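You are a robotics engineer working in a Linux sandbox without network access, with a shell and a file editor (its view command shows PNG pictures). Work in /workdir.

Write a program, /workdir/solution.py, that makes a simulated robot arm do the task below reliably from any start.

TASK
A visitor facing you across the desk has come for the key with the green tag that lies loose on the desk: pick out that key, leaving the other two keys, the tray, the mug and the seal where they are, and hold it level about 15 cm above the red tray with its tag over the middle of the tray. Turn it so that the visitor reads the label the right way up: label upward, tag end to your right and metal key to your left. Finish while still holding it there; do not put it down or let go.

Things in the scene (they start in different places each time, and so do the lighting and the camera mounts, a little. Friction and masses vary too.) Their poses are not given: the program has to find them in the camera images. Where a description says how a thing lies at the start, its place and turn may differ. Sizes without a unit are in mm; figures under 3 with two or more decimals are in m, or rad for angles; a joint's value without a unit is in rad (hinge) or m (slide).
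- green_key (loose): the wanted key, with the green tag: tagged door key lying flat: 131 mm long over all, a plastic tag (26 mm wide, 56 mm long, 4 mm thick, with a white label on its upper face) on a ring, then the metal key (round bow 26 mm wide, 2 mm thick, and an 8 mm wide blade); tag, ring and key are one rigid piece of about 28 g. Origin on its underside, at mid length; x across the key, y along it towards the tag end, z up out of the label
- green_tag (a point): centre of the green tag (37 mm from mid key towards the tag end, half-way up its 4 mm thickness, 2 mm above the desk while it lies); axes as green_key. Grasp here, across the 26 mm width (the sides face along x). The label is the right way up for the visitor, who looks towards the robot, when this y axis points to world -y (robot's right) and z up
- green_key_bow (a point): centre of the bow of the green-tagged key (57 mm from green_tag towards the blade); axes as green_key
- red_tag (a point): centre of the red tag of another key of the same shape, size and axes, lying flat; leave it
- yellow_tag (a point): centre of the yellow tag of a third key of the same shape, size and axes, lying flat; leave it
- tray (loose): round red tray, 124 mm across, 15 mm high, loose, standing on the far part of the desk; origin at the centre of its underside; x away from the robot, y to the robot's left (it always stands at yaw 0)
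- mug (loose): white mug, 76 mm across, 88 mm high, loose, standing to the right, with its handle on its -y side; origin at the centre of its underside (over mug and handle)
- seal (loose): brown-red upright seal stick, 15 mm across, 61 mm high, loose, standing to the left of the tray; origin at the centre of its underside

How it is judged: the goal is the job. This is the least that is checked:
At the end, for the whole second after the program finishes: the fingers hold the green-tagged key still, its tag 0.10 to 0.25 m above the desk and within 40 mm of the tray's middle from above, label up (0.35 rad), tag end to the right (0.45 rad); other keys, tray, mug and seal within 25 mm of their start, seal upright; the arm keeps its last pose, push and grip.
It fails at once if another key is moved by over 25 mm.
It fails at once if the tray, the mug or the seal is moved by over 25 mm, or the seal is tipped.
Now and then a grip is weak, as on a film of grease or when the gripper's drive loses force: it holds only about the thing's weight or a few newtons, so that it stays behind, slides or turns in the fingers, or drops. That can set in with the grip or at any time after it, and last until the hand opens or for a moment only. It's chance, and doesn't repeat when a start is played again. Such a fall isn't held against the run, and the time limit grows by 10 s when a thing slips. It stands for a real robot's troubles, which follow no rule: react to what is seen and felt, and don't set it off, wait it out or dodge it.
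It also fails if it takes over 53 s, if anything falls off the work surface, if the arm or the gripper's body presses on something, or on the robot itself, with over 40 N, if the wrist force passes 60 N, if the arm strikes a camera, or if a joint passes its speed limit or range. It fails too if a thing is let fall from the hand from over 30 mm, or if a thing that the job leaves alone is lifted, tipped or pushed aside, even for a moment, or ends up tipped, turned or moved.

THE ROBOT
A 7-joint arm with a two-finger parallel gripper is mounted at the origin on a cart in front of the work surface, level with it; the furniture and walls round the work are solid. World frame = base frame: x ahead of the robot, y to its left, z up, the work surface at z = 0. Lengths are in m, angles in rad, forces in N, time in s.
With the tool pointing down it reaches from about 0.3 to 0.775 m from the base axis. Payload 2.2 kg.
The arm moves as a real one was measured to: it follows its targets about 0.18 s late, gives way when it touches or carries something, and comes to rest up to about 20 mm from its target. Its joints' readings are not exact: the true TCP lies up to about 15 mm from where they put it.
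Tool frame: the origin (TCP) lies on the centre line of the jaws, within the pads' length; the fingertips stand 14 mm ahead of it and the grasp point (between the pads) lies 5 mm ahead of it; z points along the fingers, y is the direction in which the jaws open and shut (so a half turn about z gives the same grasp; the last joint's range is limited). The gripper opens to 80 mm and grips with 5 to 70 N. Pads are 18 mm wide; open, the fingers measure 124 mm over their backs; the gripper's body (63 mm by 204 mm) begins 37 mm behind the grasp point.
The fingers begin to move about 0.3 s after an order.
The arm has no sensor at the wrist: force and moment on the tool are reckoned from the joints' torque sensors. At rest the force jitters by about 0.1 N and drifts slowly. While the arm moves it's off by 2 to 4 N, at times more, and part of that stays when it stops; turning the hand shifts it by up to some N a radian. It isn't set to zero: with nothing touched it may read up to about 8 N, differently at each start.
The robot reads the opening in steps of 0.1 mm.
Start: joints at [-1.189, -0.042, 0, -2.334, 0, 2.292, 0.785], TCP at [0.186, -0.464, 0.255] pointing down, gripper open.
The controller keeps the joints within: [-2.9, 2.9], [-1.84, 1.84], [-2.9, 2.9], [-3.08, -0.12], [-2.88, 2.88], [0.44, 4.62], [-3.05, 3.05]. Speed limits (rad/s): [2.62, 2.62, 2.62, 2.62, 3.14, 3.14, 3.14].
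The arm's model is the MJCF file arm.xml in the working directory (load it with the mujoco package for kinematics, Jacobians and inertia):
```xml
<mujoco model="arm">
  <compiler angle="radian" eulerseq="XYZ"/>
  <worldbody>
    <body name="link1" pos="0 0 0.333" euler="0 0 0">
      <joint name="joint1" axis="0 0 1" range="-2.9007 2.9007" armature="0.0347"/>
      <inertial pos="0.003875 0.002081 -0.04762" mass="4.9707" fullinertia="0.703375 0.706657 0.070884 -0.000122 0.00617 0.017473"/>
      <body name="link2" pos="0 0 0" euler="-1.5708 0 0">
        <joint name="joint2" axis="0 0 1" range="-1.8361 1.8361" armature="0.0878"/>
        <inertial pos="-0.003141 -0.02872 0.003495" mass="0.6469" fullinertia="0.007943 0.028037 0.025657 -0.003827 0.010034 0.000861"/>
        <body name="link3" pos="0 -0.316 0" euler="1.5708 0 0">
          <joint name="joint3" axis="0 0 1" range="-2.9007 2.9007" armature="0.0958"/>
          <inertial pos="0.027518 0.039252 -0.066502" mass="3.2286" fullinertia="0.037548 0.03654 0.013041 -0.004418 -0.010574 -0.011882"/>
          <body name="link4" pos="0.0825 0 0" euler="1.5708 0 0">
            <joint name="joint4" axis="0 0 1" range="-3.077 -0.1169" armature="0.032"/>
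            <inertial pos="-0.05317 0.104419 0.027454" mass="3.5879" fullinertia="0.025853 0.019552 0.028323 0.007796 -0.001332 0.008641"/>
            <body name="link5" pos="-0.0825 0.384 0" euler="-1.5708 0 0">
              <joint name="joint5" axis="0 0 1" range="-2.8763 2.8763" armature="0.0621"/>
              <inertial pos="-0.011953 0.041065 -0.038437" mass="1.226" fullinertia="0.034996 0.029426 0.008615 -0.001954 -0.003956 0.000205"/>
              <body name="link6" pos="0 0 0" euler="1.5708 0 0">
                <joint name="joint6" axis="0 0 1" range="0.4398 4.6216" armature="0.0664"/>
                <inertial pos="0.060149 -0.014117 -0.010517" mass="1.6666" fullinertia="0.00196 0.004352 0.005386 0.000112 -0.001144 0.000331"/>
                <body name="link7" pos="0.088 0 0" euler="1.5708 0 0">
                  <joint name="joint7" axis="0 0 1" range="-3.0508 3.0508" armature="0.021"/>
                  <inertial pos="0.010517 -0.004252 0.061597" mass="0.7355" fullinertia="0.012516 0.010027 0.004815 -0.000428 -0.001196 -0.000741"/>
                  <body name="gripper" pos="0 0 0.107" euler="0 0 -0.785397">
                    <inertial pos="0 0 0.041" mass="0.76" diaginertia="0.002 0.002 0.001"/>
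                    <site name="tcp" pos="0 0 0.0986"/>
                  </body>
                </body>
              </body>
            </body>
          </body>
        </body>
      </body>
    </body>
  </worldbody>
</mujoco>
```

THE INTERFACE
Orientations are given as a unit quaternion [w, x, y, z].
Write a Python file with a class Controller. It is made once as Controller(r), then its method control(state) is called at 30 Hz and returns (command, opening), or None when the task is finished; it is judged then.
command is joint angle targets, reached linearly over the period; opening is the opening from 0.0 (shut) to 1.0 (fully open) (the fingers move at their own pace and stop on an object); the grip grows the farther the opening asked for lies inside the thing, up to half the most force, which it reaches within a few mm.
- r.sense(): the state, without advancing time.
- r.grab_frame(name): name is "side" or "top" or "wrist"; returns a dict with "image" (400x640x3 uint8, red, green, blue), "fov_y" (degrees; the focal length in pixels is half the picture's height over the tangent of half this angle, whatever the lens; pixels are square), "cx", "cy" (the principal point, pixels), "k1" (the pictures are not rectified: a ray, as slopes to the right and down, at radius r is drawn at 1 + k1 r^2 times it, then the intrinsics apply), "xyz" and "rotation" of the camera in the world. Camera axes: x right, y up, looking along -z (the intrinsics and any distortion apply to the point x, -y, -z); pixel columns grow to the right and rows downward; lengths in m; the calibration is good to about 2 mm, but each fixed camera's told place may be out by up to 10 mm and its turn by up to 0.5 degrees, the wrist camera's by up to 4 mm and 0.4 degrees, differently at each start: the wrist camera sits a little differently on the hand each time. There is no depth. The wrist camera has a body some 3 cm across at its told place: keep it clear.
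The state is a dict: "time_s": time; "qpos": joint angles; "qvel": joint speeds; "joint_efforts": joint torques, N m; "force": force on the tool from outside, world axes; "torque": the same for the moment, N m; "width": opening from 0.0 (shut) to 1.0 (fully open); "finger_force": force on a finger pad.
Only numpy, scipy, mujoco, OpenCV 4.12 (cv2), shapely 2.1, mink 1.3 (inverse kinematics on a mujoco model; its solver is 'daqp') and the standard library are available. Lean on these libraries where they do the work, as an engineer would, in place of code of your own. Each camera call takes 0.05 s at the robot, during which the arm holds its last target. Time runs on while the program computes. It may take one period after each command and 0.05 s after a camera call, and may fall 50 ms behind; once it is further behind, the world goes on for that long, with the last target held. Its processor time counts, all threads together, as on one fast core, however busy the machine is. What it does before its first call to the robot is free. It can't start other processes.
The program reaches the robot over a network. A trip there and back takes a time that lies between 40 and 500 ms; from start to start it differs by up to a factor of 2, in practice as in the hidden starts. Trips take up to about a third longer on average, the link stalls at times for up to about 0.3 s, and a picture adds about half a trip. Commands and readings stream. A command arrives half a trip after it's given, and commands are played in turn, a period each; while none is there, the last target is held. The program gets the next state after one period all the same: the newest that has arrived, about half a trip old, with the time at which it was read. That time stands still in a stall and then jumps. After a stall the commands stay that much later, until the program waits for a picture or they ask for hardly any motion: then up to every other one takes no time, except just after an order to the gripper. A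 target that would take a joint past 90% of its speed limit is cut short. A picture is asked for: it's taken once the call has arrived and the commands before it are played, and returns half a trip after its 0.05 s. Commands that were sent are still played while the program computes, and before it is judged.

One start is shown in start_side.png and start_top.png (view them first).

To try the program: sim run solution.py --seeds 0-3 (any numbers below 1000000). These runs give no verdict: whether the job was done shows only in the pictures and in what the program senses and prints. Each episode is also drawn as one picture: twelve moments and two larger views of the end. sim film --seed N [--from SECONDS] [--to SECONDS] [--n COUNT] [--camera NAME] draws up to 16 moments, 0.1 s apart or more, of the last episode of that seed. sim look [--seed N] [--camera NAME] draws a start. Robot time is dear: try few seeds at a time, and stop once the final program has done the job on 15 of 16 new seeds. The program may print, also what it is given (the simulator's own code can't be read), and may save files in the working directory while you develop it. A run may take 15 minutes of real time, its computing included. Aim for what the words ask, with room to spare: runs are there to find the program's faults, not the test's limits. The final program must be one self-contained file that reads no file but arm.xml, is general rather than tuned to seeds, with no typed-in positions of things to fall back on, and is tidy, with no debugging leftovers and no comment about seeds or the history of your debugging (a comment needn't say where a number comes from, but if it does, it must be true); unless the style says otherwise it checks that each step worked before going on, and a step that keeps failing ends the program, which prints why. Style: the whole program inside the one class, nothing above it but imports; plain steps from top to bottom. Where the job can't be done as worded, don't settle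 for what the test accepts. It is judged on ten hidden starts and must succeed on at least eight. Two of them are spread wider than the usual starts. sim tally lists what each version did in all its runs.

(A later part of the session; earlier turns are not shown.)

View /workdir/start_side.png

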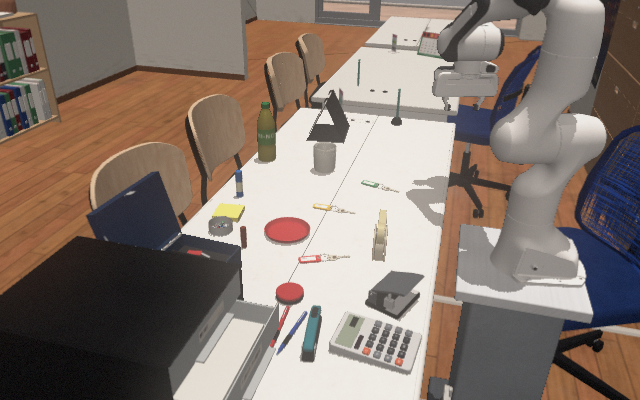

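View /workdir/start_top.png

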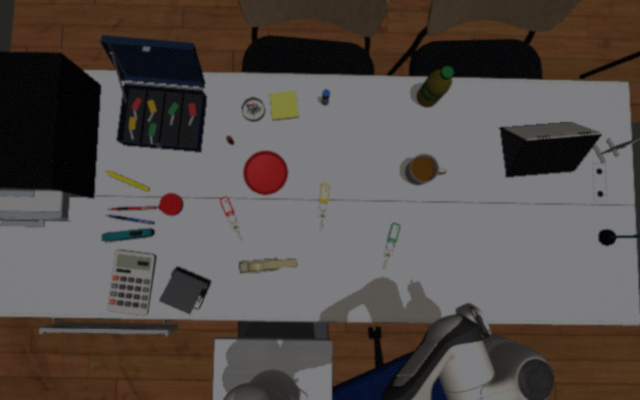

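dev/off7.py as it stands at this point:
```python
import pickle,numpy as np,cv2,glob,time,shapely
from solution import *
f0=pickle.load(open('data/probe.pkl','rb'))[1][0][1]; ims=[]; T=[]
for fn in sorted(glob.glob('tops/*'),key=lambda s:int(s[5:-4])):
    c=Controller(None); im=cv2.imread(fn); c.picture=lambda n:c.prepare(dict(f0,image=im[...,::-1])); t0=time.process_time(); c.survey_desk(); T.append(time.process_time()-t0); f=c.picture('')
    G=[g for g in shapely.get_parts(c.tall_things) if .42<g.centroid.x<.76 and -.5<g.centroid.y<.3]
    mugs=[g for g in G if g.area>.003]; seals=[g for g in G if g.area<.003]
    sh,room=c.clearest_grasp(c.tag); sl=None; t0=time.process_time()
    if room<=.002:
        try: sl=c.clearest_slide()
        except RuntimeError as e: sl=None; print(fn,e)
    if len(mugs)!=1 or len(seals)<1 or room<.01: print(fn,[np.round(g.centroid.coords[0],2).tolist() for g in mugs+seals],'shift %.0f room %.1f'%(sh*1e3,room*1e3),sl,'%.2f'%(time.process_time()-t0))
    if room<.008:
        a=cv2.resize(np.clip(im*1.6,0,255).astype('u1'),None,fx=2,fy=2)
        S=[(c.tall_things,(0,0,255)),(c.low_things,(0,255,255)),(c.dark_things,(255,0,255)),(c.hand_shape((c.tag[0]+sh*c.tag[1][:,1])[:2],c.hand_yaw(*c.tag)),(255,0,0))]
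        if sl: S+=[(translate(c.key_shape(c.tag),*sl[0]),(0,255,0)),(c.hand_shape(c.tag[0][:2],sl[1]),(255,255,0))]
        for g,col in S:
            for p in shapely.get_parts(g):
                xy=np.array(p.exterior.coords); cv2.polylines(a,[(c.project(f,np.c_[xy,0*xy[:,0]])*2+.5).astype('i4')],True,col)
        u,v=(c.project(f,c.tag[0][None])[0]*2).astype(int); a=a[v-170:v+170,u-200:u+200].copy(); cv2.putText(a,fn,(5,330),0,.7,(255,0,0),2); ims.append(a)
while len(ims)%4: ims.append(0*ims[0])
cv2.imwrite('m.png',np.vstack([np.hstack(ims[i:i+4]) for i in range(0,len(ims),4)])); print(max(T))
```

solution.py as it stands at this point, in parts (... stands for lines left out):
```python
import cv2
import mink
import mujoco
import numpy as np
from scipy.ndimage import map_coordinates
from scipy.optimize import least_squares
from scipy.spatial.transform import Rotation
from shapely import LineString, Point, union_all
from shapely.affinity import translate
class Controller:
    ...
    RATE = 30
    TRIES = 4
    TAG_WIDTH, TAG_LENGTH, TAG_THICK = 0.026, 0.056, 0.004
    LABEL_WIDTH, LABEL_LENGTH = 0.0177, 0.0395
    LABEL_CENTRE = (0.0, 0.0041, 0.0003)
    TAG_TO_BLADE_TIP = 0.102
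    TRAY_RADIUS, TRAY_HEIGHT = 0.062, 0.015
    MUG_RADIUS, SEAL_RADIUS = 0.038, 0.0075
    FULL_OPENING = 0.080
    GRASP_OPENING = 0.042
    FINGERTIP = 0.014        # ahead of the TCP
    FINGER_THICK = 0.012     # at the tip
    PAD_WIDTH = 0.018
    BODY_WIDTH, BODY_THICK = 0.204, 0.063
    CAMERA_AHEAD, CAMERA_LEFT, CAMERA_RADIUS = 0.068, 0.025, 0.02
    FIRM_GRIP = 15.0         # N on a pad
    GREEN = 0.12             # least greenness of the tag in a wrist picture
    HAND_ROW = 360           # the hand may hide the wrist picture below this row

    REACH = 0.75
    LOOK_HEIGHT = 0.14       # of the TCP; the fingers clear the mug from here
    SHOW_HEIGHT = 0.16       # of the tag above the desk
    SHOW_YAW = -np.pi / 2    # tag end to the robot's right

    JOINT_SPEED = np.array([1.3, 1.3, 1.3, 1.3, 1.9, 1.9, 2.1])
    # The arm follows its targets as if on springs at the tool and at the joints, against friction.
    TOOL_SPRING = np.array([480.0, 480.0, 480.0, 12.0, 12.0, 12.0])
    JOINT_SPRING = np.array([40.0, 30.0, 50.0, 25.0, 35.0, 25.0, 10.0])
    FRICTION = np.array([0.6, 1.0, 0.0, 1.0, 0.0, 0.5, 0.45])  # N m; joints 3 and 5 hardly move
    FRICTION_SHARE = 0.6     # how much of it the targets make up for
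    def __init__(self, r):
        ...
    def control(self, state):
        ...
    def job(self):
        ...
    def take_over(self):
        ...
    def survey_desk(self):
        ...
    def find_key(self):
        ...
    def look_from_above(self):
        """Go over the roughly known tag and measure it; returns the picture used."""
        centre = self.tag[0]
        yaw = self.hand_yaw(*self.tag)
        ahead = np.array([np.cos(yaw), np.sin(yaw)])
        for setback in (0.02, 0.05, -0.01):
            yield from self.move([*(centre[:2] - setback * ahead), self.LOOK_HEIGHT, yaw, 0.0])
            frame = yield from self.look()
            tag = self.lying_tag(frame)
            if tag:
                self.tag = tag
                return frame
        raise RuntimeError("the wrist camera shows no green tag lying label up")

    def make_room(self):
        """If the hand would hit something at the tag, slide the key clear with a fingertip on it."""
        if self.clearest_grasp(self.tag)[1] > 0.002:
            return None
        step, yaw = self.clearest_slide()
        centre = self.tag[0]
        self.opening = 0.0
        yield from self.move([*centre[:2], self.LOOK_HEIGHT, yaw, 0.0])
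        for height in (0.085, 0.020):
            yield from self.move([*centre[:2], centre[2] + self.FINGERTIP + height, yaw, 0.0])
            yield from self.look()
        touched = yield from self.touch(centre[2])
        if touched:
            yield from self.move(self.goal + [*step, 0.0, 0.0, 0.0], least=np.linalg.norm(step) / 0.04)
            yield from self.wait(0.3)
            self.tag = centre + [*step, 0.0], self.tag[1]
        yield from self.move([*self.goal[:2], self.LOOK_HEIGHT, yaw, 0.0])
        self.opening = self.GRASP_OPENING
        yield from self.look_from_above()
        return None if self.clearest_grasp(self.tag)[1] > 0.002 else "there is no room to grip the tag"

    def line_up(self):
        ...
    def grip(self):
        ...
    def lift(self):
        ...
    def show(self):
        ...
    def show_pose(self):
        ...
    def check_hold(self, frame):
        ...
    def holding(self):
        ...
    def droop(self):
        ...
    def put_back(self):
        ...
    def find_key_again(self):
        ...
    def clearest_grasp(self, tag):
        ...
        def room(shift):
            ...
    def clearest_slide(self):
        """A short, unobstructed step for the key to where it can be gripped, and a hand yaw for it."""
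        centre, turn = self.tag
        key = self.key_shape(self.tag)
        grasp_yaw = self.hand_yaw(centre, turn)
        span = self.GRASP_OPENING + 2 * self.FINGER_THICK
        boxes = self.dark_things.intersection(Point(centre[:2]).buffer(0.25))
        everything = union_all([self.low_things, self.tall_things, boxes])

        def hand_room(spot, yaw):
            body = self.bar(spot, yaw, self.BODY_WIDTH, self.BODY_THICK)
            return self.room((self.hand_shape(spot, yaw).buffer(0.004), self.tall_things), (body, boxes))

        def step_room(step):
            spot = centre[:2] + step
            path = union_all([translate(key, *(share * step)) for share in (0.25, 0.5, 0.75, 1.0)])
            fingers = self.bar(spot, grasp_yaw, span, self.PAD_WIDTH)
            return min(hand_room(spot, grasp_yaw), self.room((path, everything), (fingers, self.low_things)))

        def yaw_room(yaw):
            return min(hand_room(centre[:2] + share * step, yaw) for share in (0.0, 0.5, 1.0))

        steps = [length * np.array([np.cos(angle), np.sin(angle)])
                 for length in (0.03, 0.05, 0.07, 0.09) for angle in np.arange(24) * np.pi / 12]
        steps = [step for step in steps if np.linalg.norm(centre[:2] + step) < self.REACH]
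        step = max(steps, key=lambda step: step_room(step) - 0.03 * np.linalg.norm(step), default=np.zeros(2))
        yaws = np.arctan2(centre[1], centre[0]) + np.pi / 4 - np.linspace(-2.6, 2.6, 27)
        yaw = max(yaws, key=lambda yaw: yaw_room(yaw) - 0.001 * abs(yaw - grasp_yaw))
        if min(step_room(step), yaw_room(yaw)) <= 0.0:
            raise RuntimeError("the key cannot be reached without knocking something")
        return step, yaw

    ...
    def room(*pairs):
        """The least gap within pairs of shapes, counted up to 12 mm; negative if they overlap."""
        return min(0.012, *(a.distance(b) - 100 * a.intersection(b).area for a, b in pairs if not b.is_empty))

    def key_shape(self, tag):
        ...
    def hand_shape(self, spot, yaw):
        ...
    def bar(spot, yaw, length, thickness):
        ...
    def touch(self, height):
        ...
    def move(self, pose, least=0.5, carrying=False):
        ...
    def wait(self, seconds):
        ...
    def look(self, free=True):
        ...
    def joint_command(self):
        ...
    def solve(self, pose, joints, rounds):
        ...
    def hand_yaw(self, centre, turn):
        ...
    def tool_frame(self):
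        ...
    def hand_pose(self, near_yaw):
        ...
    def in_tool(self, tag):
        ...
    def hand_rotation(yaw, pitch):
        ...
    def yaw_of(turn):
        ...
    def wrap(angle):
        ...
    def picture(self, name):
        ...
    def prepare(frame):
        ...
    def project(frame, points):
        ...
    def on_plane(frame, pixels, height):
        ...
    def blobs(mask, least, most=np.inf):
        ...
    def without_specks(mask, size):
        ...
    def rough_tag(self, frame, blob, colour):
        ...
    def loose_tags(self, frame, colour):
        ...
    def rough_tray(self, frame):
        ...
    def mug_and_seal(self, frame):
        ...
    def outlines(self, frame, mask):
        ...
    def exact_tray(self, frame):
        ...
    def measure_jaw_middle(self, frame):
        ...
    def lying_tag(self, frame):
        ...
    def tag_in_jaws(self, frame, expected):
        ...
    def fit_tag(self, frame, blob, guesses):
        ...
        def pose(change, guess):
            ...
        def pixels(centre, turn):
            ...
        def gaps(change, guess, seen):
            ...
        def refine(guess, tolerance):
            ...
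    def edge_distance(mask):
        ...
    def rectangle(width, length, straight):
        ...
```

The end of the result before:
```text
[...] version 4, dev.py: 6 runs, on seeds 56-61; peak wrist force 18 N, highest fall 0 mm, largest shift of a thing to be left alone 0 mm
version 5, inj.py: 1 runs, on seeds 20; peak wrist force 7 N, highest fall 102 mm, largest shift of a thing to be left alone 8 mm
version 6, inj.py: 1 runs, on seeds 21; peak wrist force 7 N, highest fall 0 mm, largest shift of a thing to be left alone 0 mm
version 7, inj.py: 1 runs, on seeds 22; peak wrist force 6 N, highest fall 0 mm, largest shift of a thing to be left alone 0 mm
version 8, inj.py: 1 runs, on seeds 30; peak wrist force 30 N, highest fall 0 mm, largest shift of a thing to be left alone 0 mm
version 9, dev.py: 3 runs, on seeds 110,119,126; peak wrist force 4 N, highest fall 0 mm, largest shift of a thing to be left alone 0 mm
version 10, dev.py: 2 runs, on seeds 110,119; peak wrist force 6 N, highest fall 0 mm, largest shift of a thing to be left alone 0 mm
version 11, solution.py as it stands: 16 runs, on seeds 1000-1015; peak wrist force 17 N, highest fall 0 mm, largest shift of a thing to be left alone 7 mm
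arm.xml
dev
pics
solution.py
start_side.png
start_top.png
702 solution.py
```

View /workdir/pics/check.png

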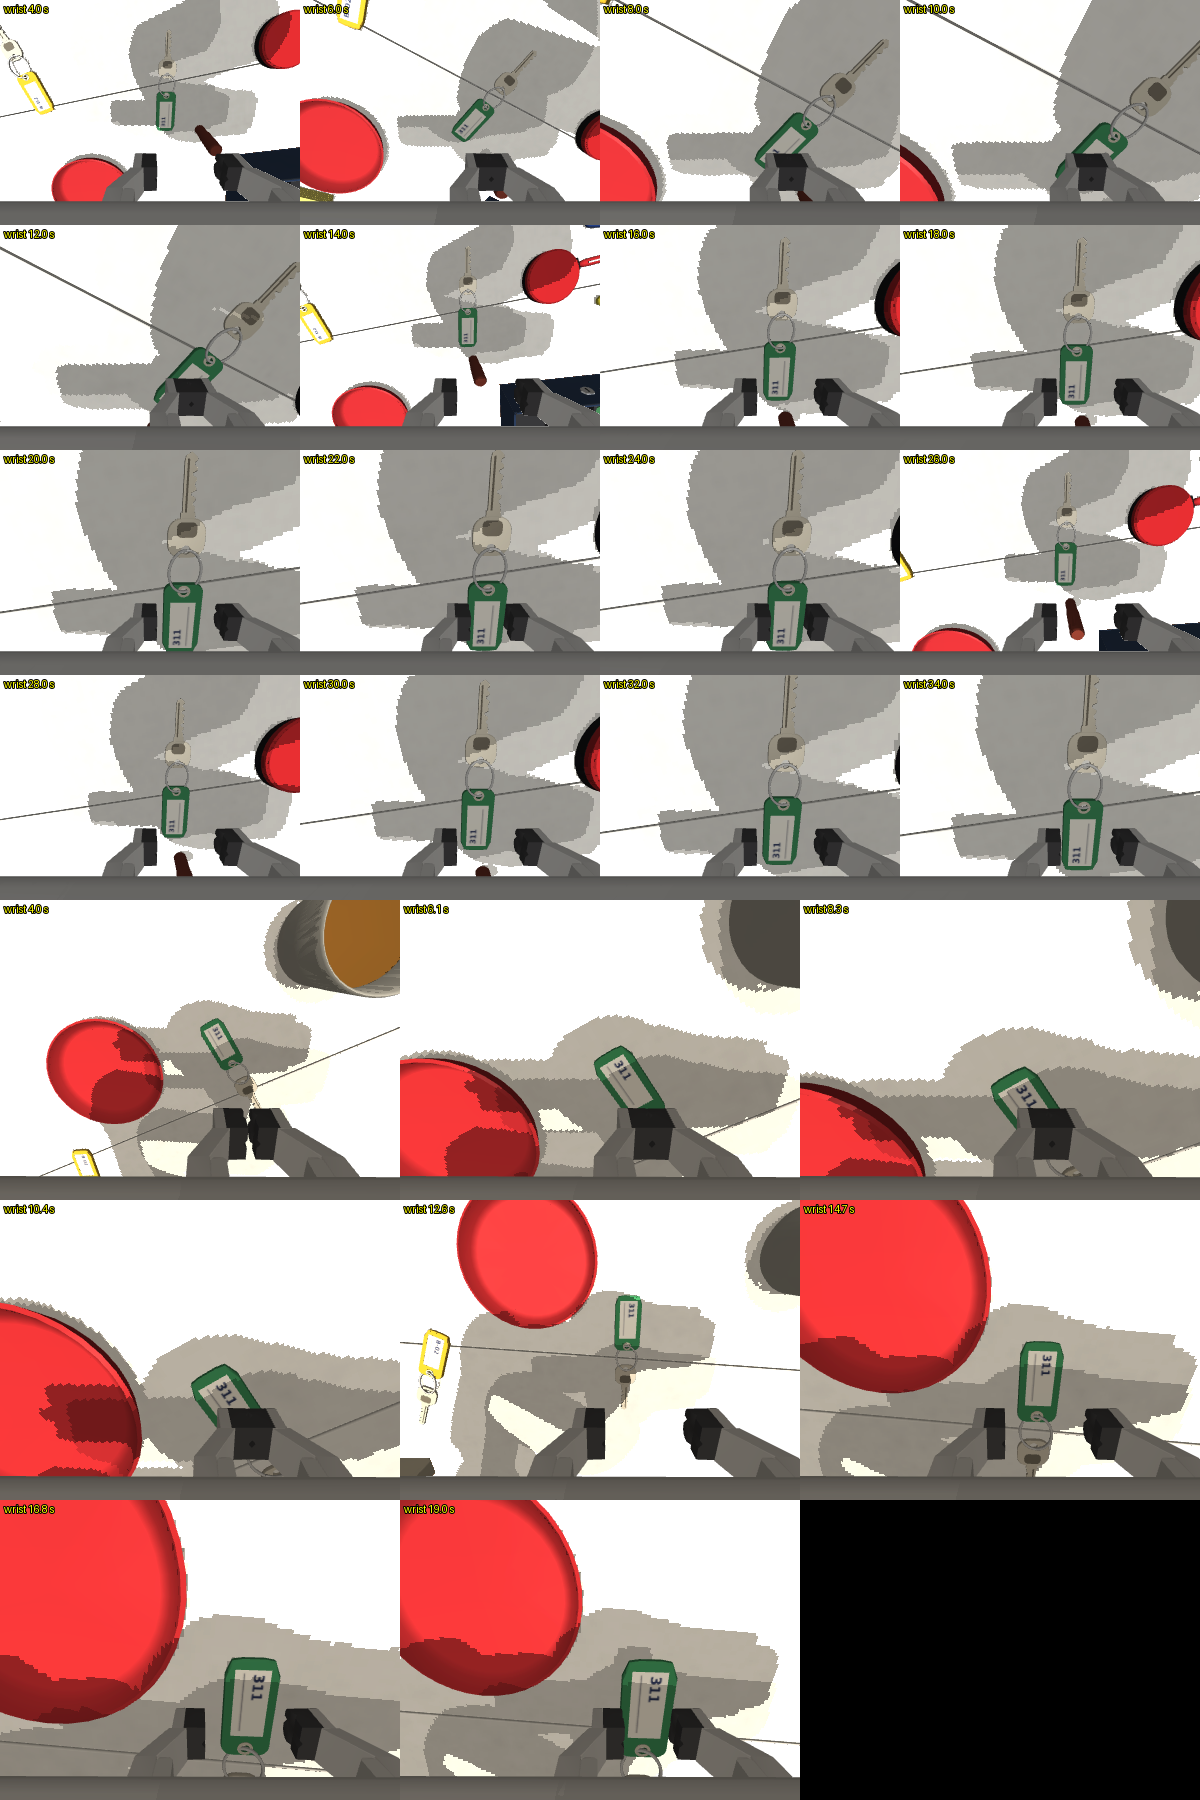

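```bash
cd /workdir; sim film --seed 1009 --from 5 --to 12.5 --n 16 --camera wrist; sim film --seed 4 --from 7.5 --to 12 --n 16 --camera wrist
```

```text
picture: /workdir/pics/part_6_1009.png
picture: /workdir/pics/part_7_4.png
```

View /workdir/pics/part_6_1009.png

View /workdir/pics/part_7_4.png

```bash
cd /workdir; for s in 1009 1011 1004 1010 1007 1000 1005; do sim film --seed $s --from 0 --to 60 --n 2 --camera top;  done; sim film --seed 4 --from 0 --to 60 --n 2 --camera top; python -c "
import cv2,glob
for f in sorted(glob.glob('pics/part_*'))[:30]: print(f,cv2.imread(f).shape)"
```

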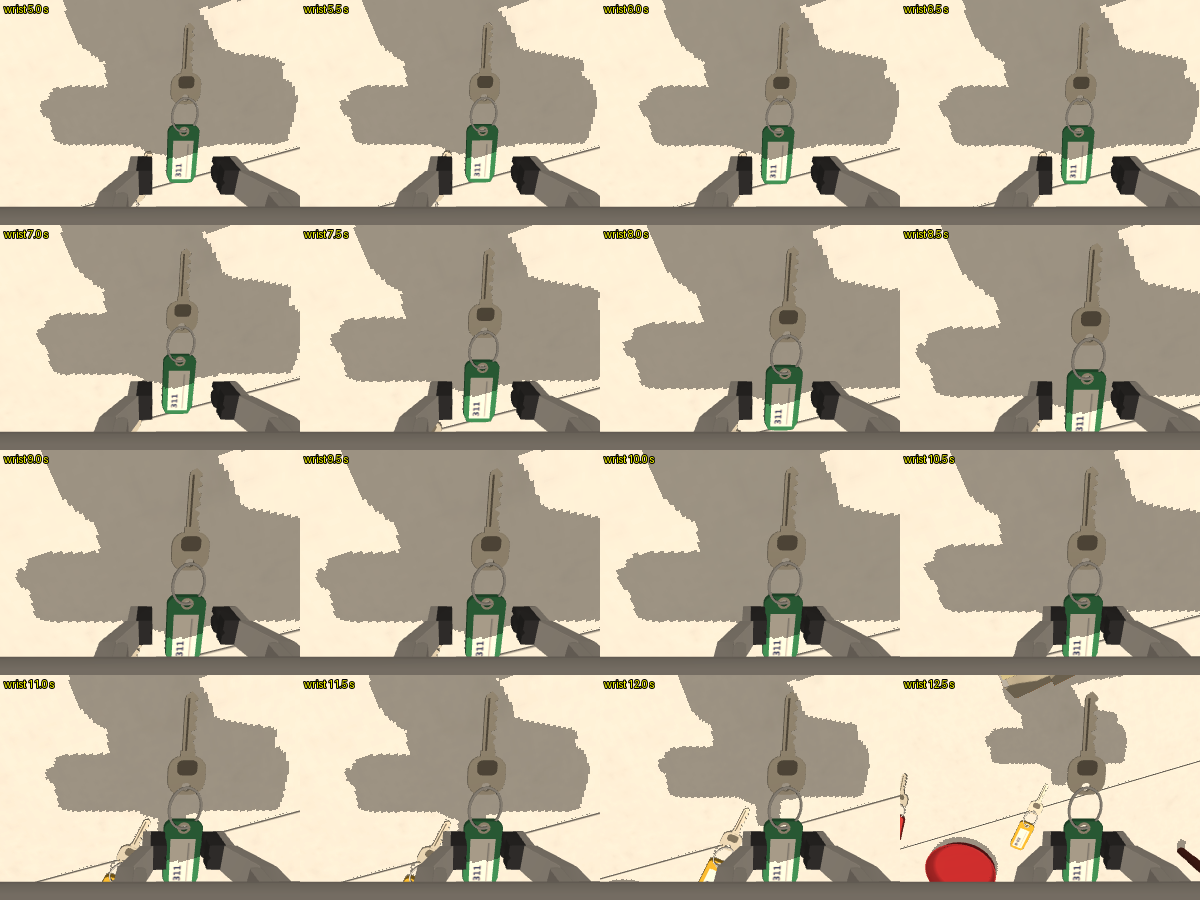

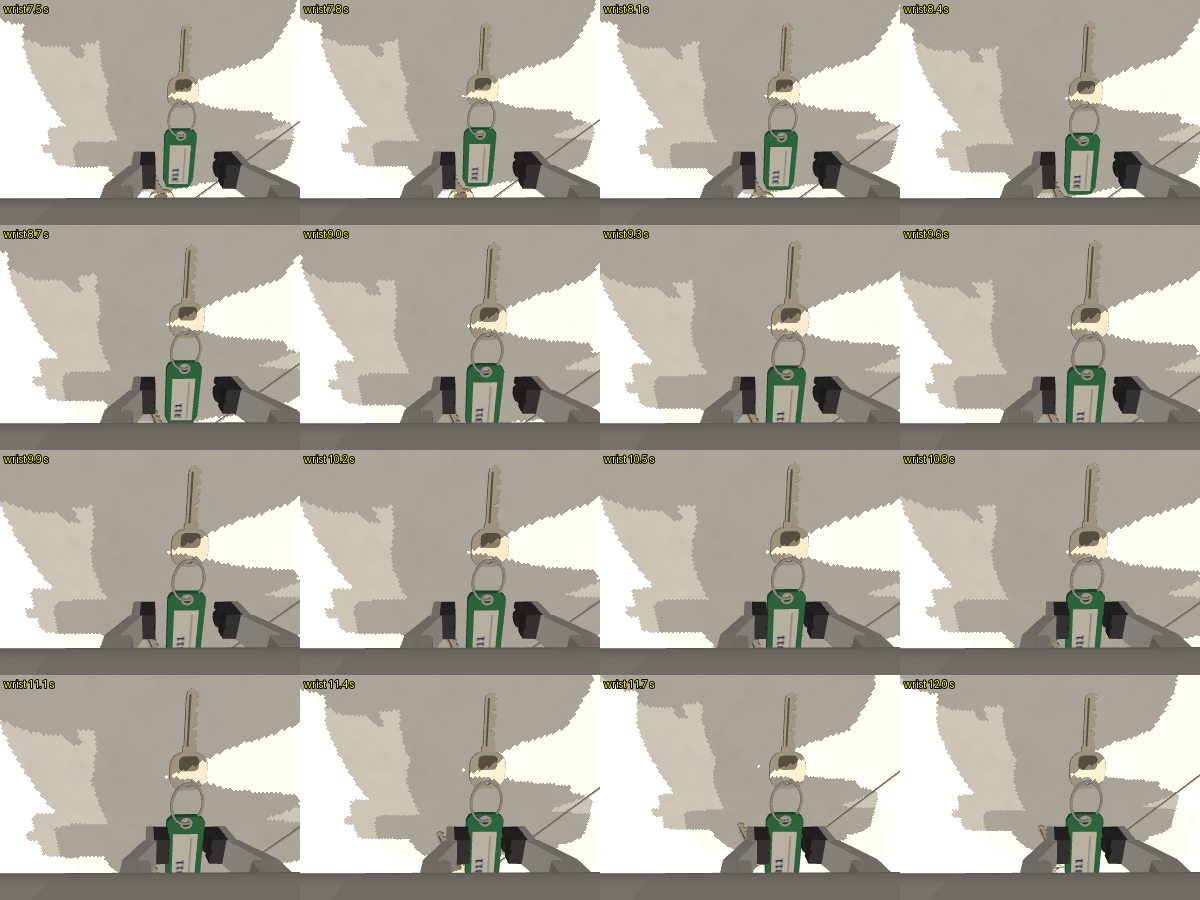

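```text
picture: /workdir/pics/part_8_1009.png
picture: /workdir/pics/part_9_1011.png
picture: /workdir/pics/part_10_1004.png
picture: /workdir/pics/part_11_1010.png
picture: /workdir/pics/part_12_1007.png
picture: /workdir/pics/part_13_1000.png
picture: /workdir/pics/part_14_1005.png
picture: /workdir/pics/part_15_4.png
pics/part_0_14.png (675, 1200, 3)
pics/part_10_1004.png (450, 1200, 3)
pics/part_11_1010.png (450, 1200, 3)
pics/part_12_1007.png (450, 1200, 3)
pics/part_13_1000.png (450, 1200, 3)
pics/part_14_1005.png (450, 1200, 3)
pics/part_15_4.png (450, 1200, 3)
pics/part_1_14.png (675, 1200, 3)
pics/part_2_30.png (900, 1200, 3)
pics/part_3_67.png (900, 1200, 3)
pics/part_4_1010.png (900, 1200, 3)
pics/part_5_1011.png (900, 1200, 3)
pics/part_6_1009.png (900, 1200, 3)
pics/part_7_4.png (900, 1200, 3)
pics/part_8_1009.png (450, 1200, 3)
pics/part_9_1011.png (450, 1200, 3)
```

```bash
cd /workdir; cat > dev/diff.py <<'E'
import cv2,subprocess,numpy as np,sys
out=[]
for s in sys.argv[1:]:
    a=cv2.imread(subprocess.check_output(['sim','film','--seed',s,'--from','0','--to','60','--n','2','--camera','top'],text=True).split()[1])
    g=a[...,0]; d=np.dstack([g[:,:600],g[:,:600],g[:,600:]])[110:300,130:470]; d=cv2.resize(d,None,fx=1.5,fy=1.5,interpolation=cv2.INTER_CUBIC); cv2.putText(d,s,(5,275),0,.7,(255,0,0),2); out.append(d)
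while len(out)%4: out.append(0*out[0])
cv2.imwrite('pics/check.png',np.vstack([np.hstack(out[i:i+4]) for i in range(0,len(out),4)]))
E
python dev/diff.py $(seq 1000 1015) 4
```

View /workdir/pics/check.png

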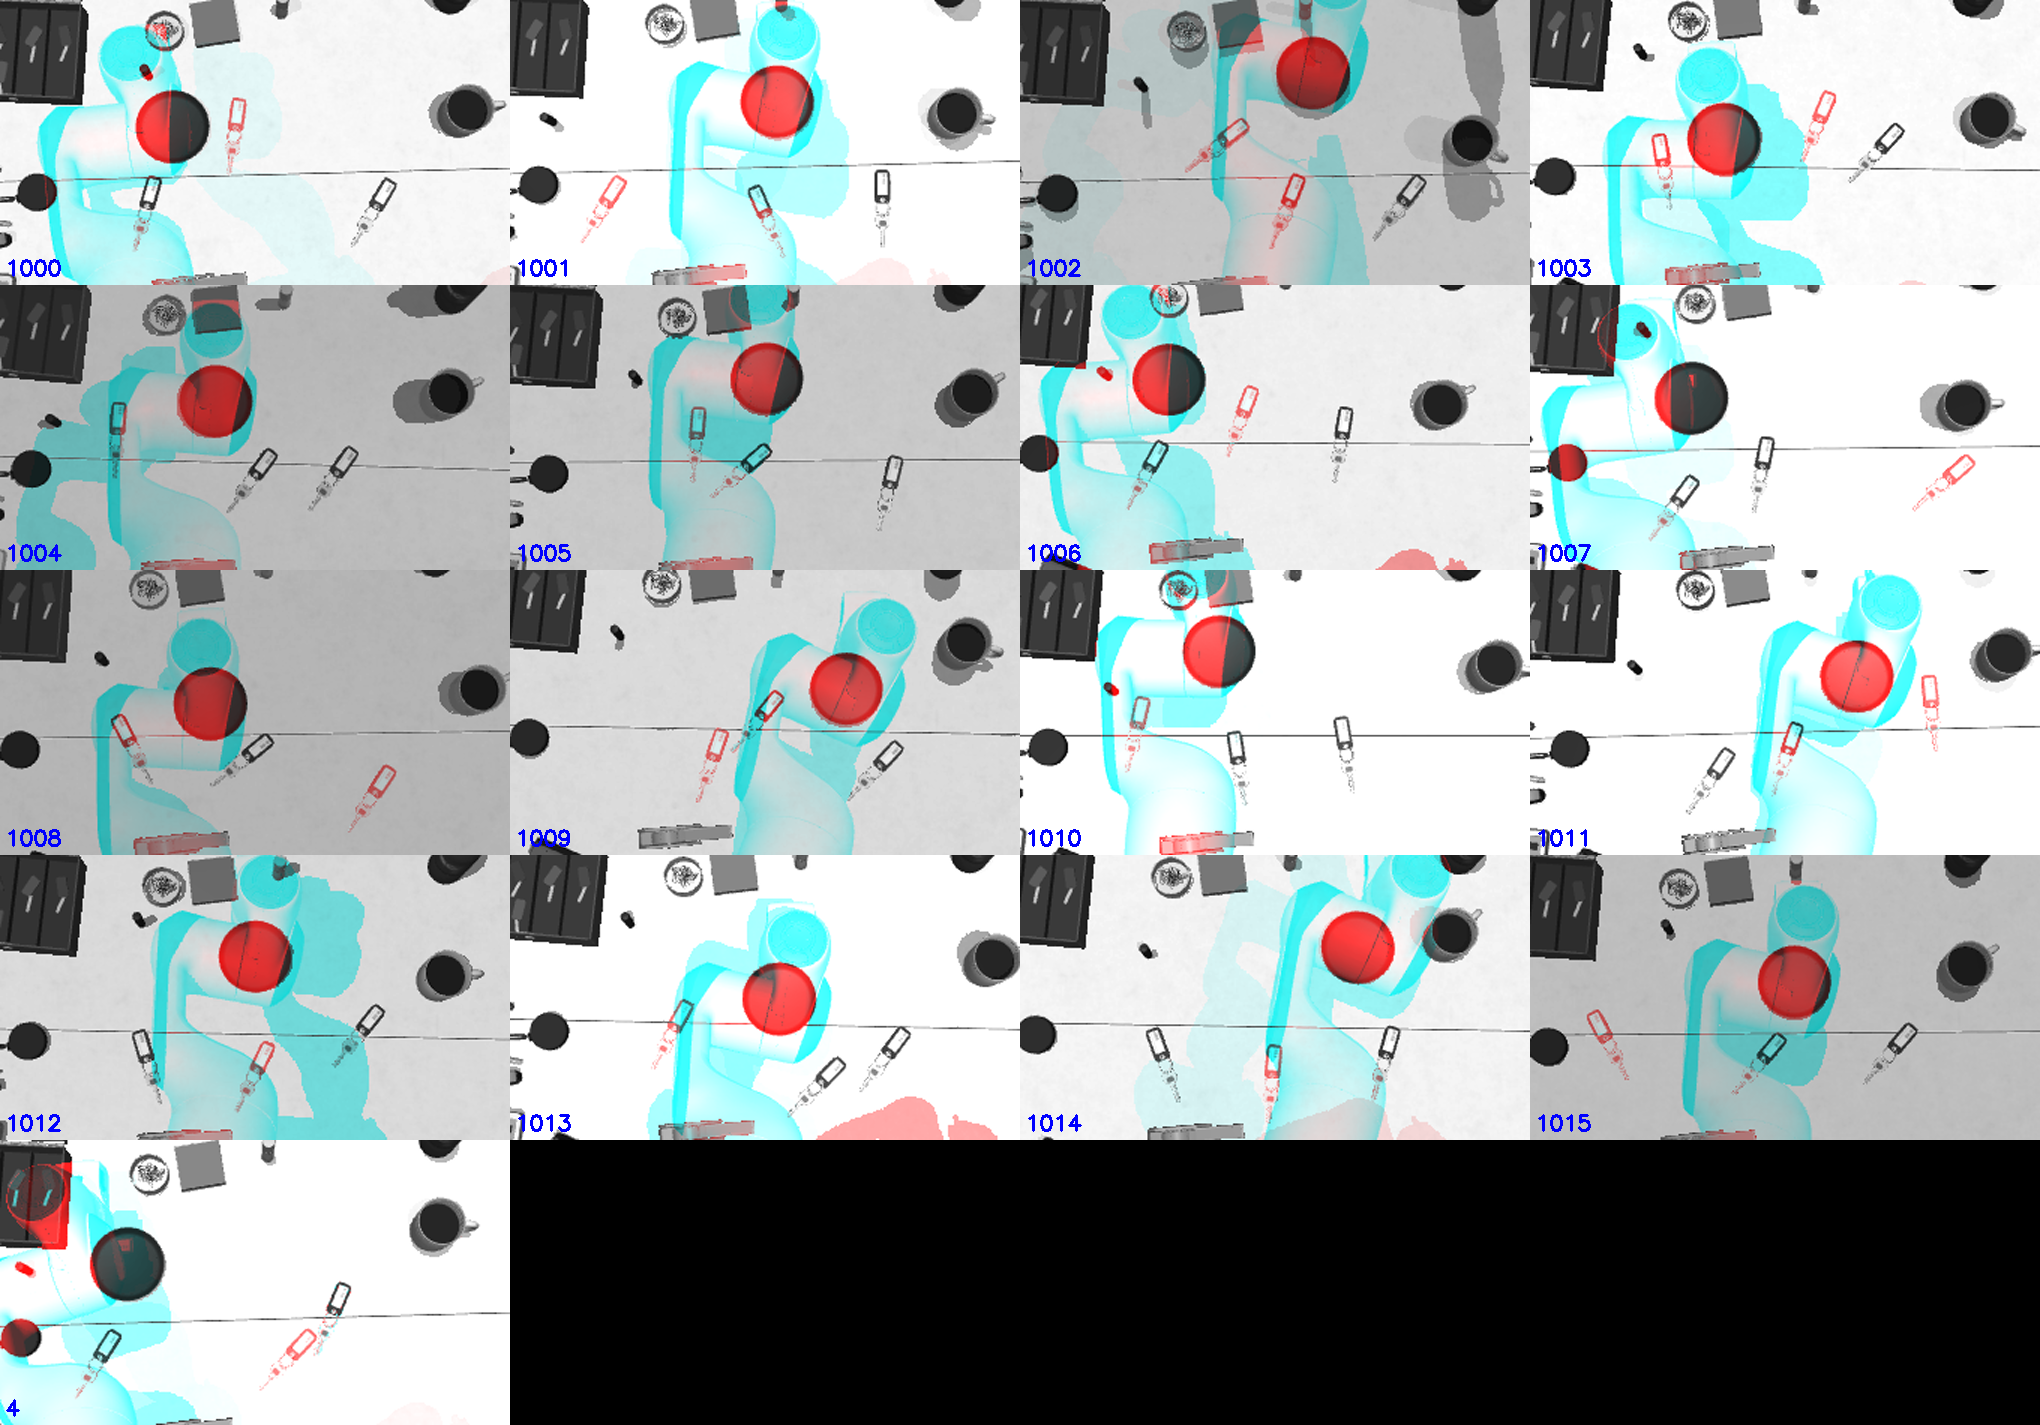

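```bash
cd /workdir; sed -e "s/'top'/'side'/; s/\[110:300,130:470\]/[170:330,160:400]/; s/fx=1.5,fy=1.5/fx=2.1,fy=2.1/" dev/diff.py > dev/diff2.py; python dev/diff2.py $(seq 1000 1015)
```

View /workdir/pics/check.png

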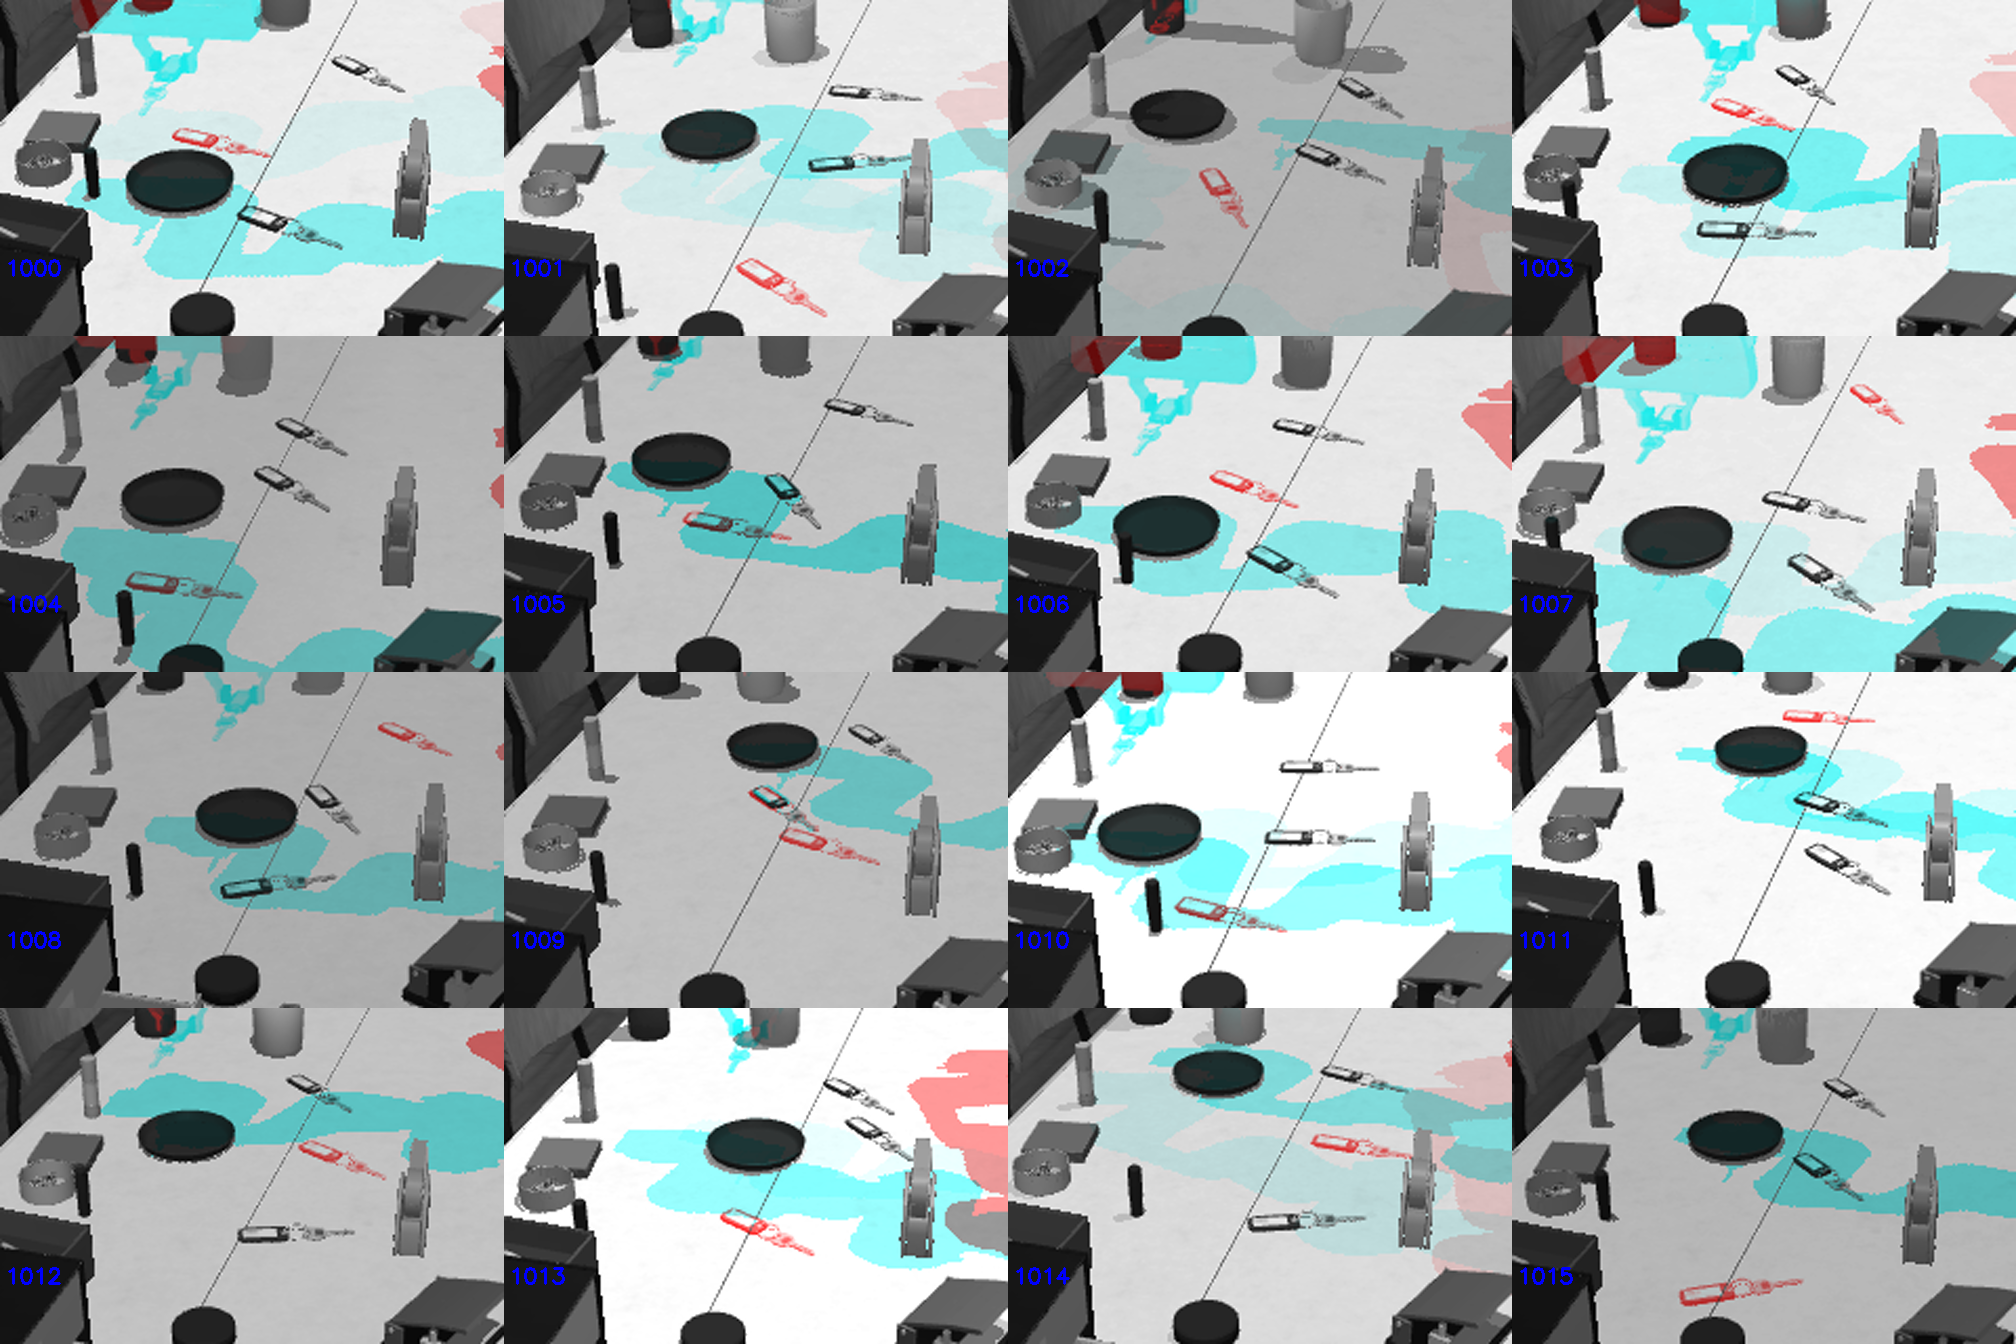

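```bash
cd /workdir; python - <<'E'
s=open('solution.py').read()
def rep(a,b):
    global s
    assert s.count(a)==1,a
    s=s.replace(a,b)
def between(a,b,new):
    global s
    i=s.index(a); j=s.index(b,i); s=s[:i]+new+s[j:]
between("    def make_room(self):","        centre = self.tag[0]\n        self.opening = 0.0",'''    def make_room(self):
        """If gripping the key where it lies might disturb something, slide it clear first."""
        room = self.clearest_grasp(self.tag)[1]
        beside = self.key_shape(self.tag).distance(self.low_things)
        if room < self.AMPLE_ROOM or 0.0 < beside < self.AMPLE_ROOM:
            plan = self.clearest_slide()
            if plan:
                yield from self.slide(*plan)
                room = self.clearest_grasp(self.tag)[1]
        return None if room > self.LEAST_ROOM else "there is no room to grip the tag without knocking something"

    def slide(self, step, yaw):
        """Draw the key over the desk with the shut fingertips on its tag, and measure it anew."""
''')
rep('''        return None if self.clearest_grasp(self.tag)[1] > 0.002 else "there is no room to grip the tag"\n''','')
rep('''        touched = yield from self.touch(centre[2])
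        if touched:
''','''        if (yield from self.touch(centre[2])):
''')
rep('''        if min(step_room(step), yaw_room(yaw)) <= 0.0:
            raise RuntimeError("the key cannot be reached without knocking something")
        return step, yaw
''','''        return (step, yaw) if min(step_room(step), yaw_room(yaw)) > 0.0 else None
''')
rep('"""A short, unobstructed step for the key to where it can be gripped, and a hand yaw for it."""','"""A short, free step for the key to where it can be gripped and a hand yaw for it, or None."""')
rep("counted up to 12 mm","counted up to 15 mm"); rep("min(0.012, *(","min(0.015, *(")
rep("    REACH = 0.75\n","    REACH = 0.75\n    AMPLE_ROOM, LEAST_ROOM = 0.012, 0.002  # between the hand or key and things to be left alone\n")
open('solution.py','w').write(s)
E
cp pics/$(sim look --seed 1009 --camera top | awk '{print $2}' | xargs basename) dev/tops/1009.png
cd dev; cp ../arm.xml .; sed -i 's/if room<=.002:/be=c.key_shape(c.tag).distance(c.low_things)\n    if room<.012 or 0<be<.012:/; s/or room<.01:/or room<.012 or be<.012:/; s/if room<.008:/if room<.012 or be<.012:/; s/,sl,.%.2f/,round(be*1e3,1),sl,'"'"'%.2f/' off7.py; PYTHONPATH=.. python off7.py
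```

View /workdir/dev/m.png

```text
Traceback (most recent call last):
  File "/workdir/dev/off7.py", line 1, in <module>
    import pickle,numpy as np,cv2,glob,time,shapely
ModuleNotFoundError: No module named 'cv2'
```

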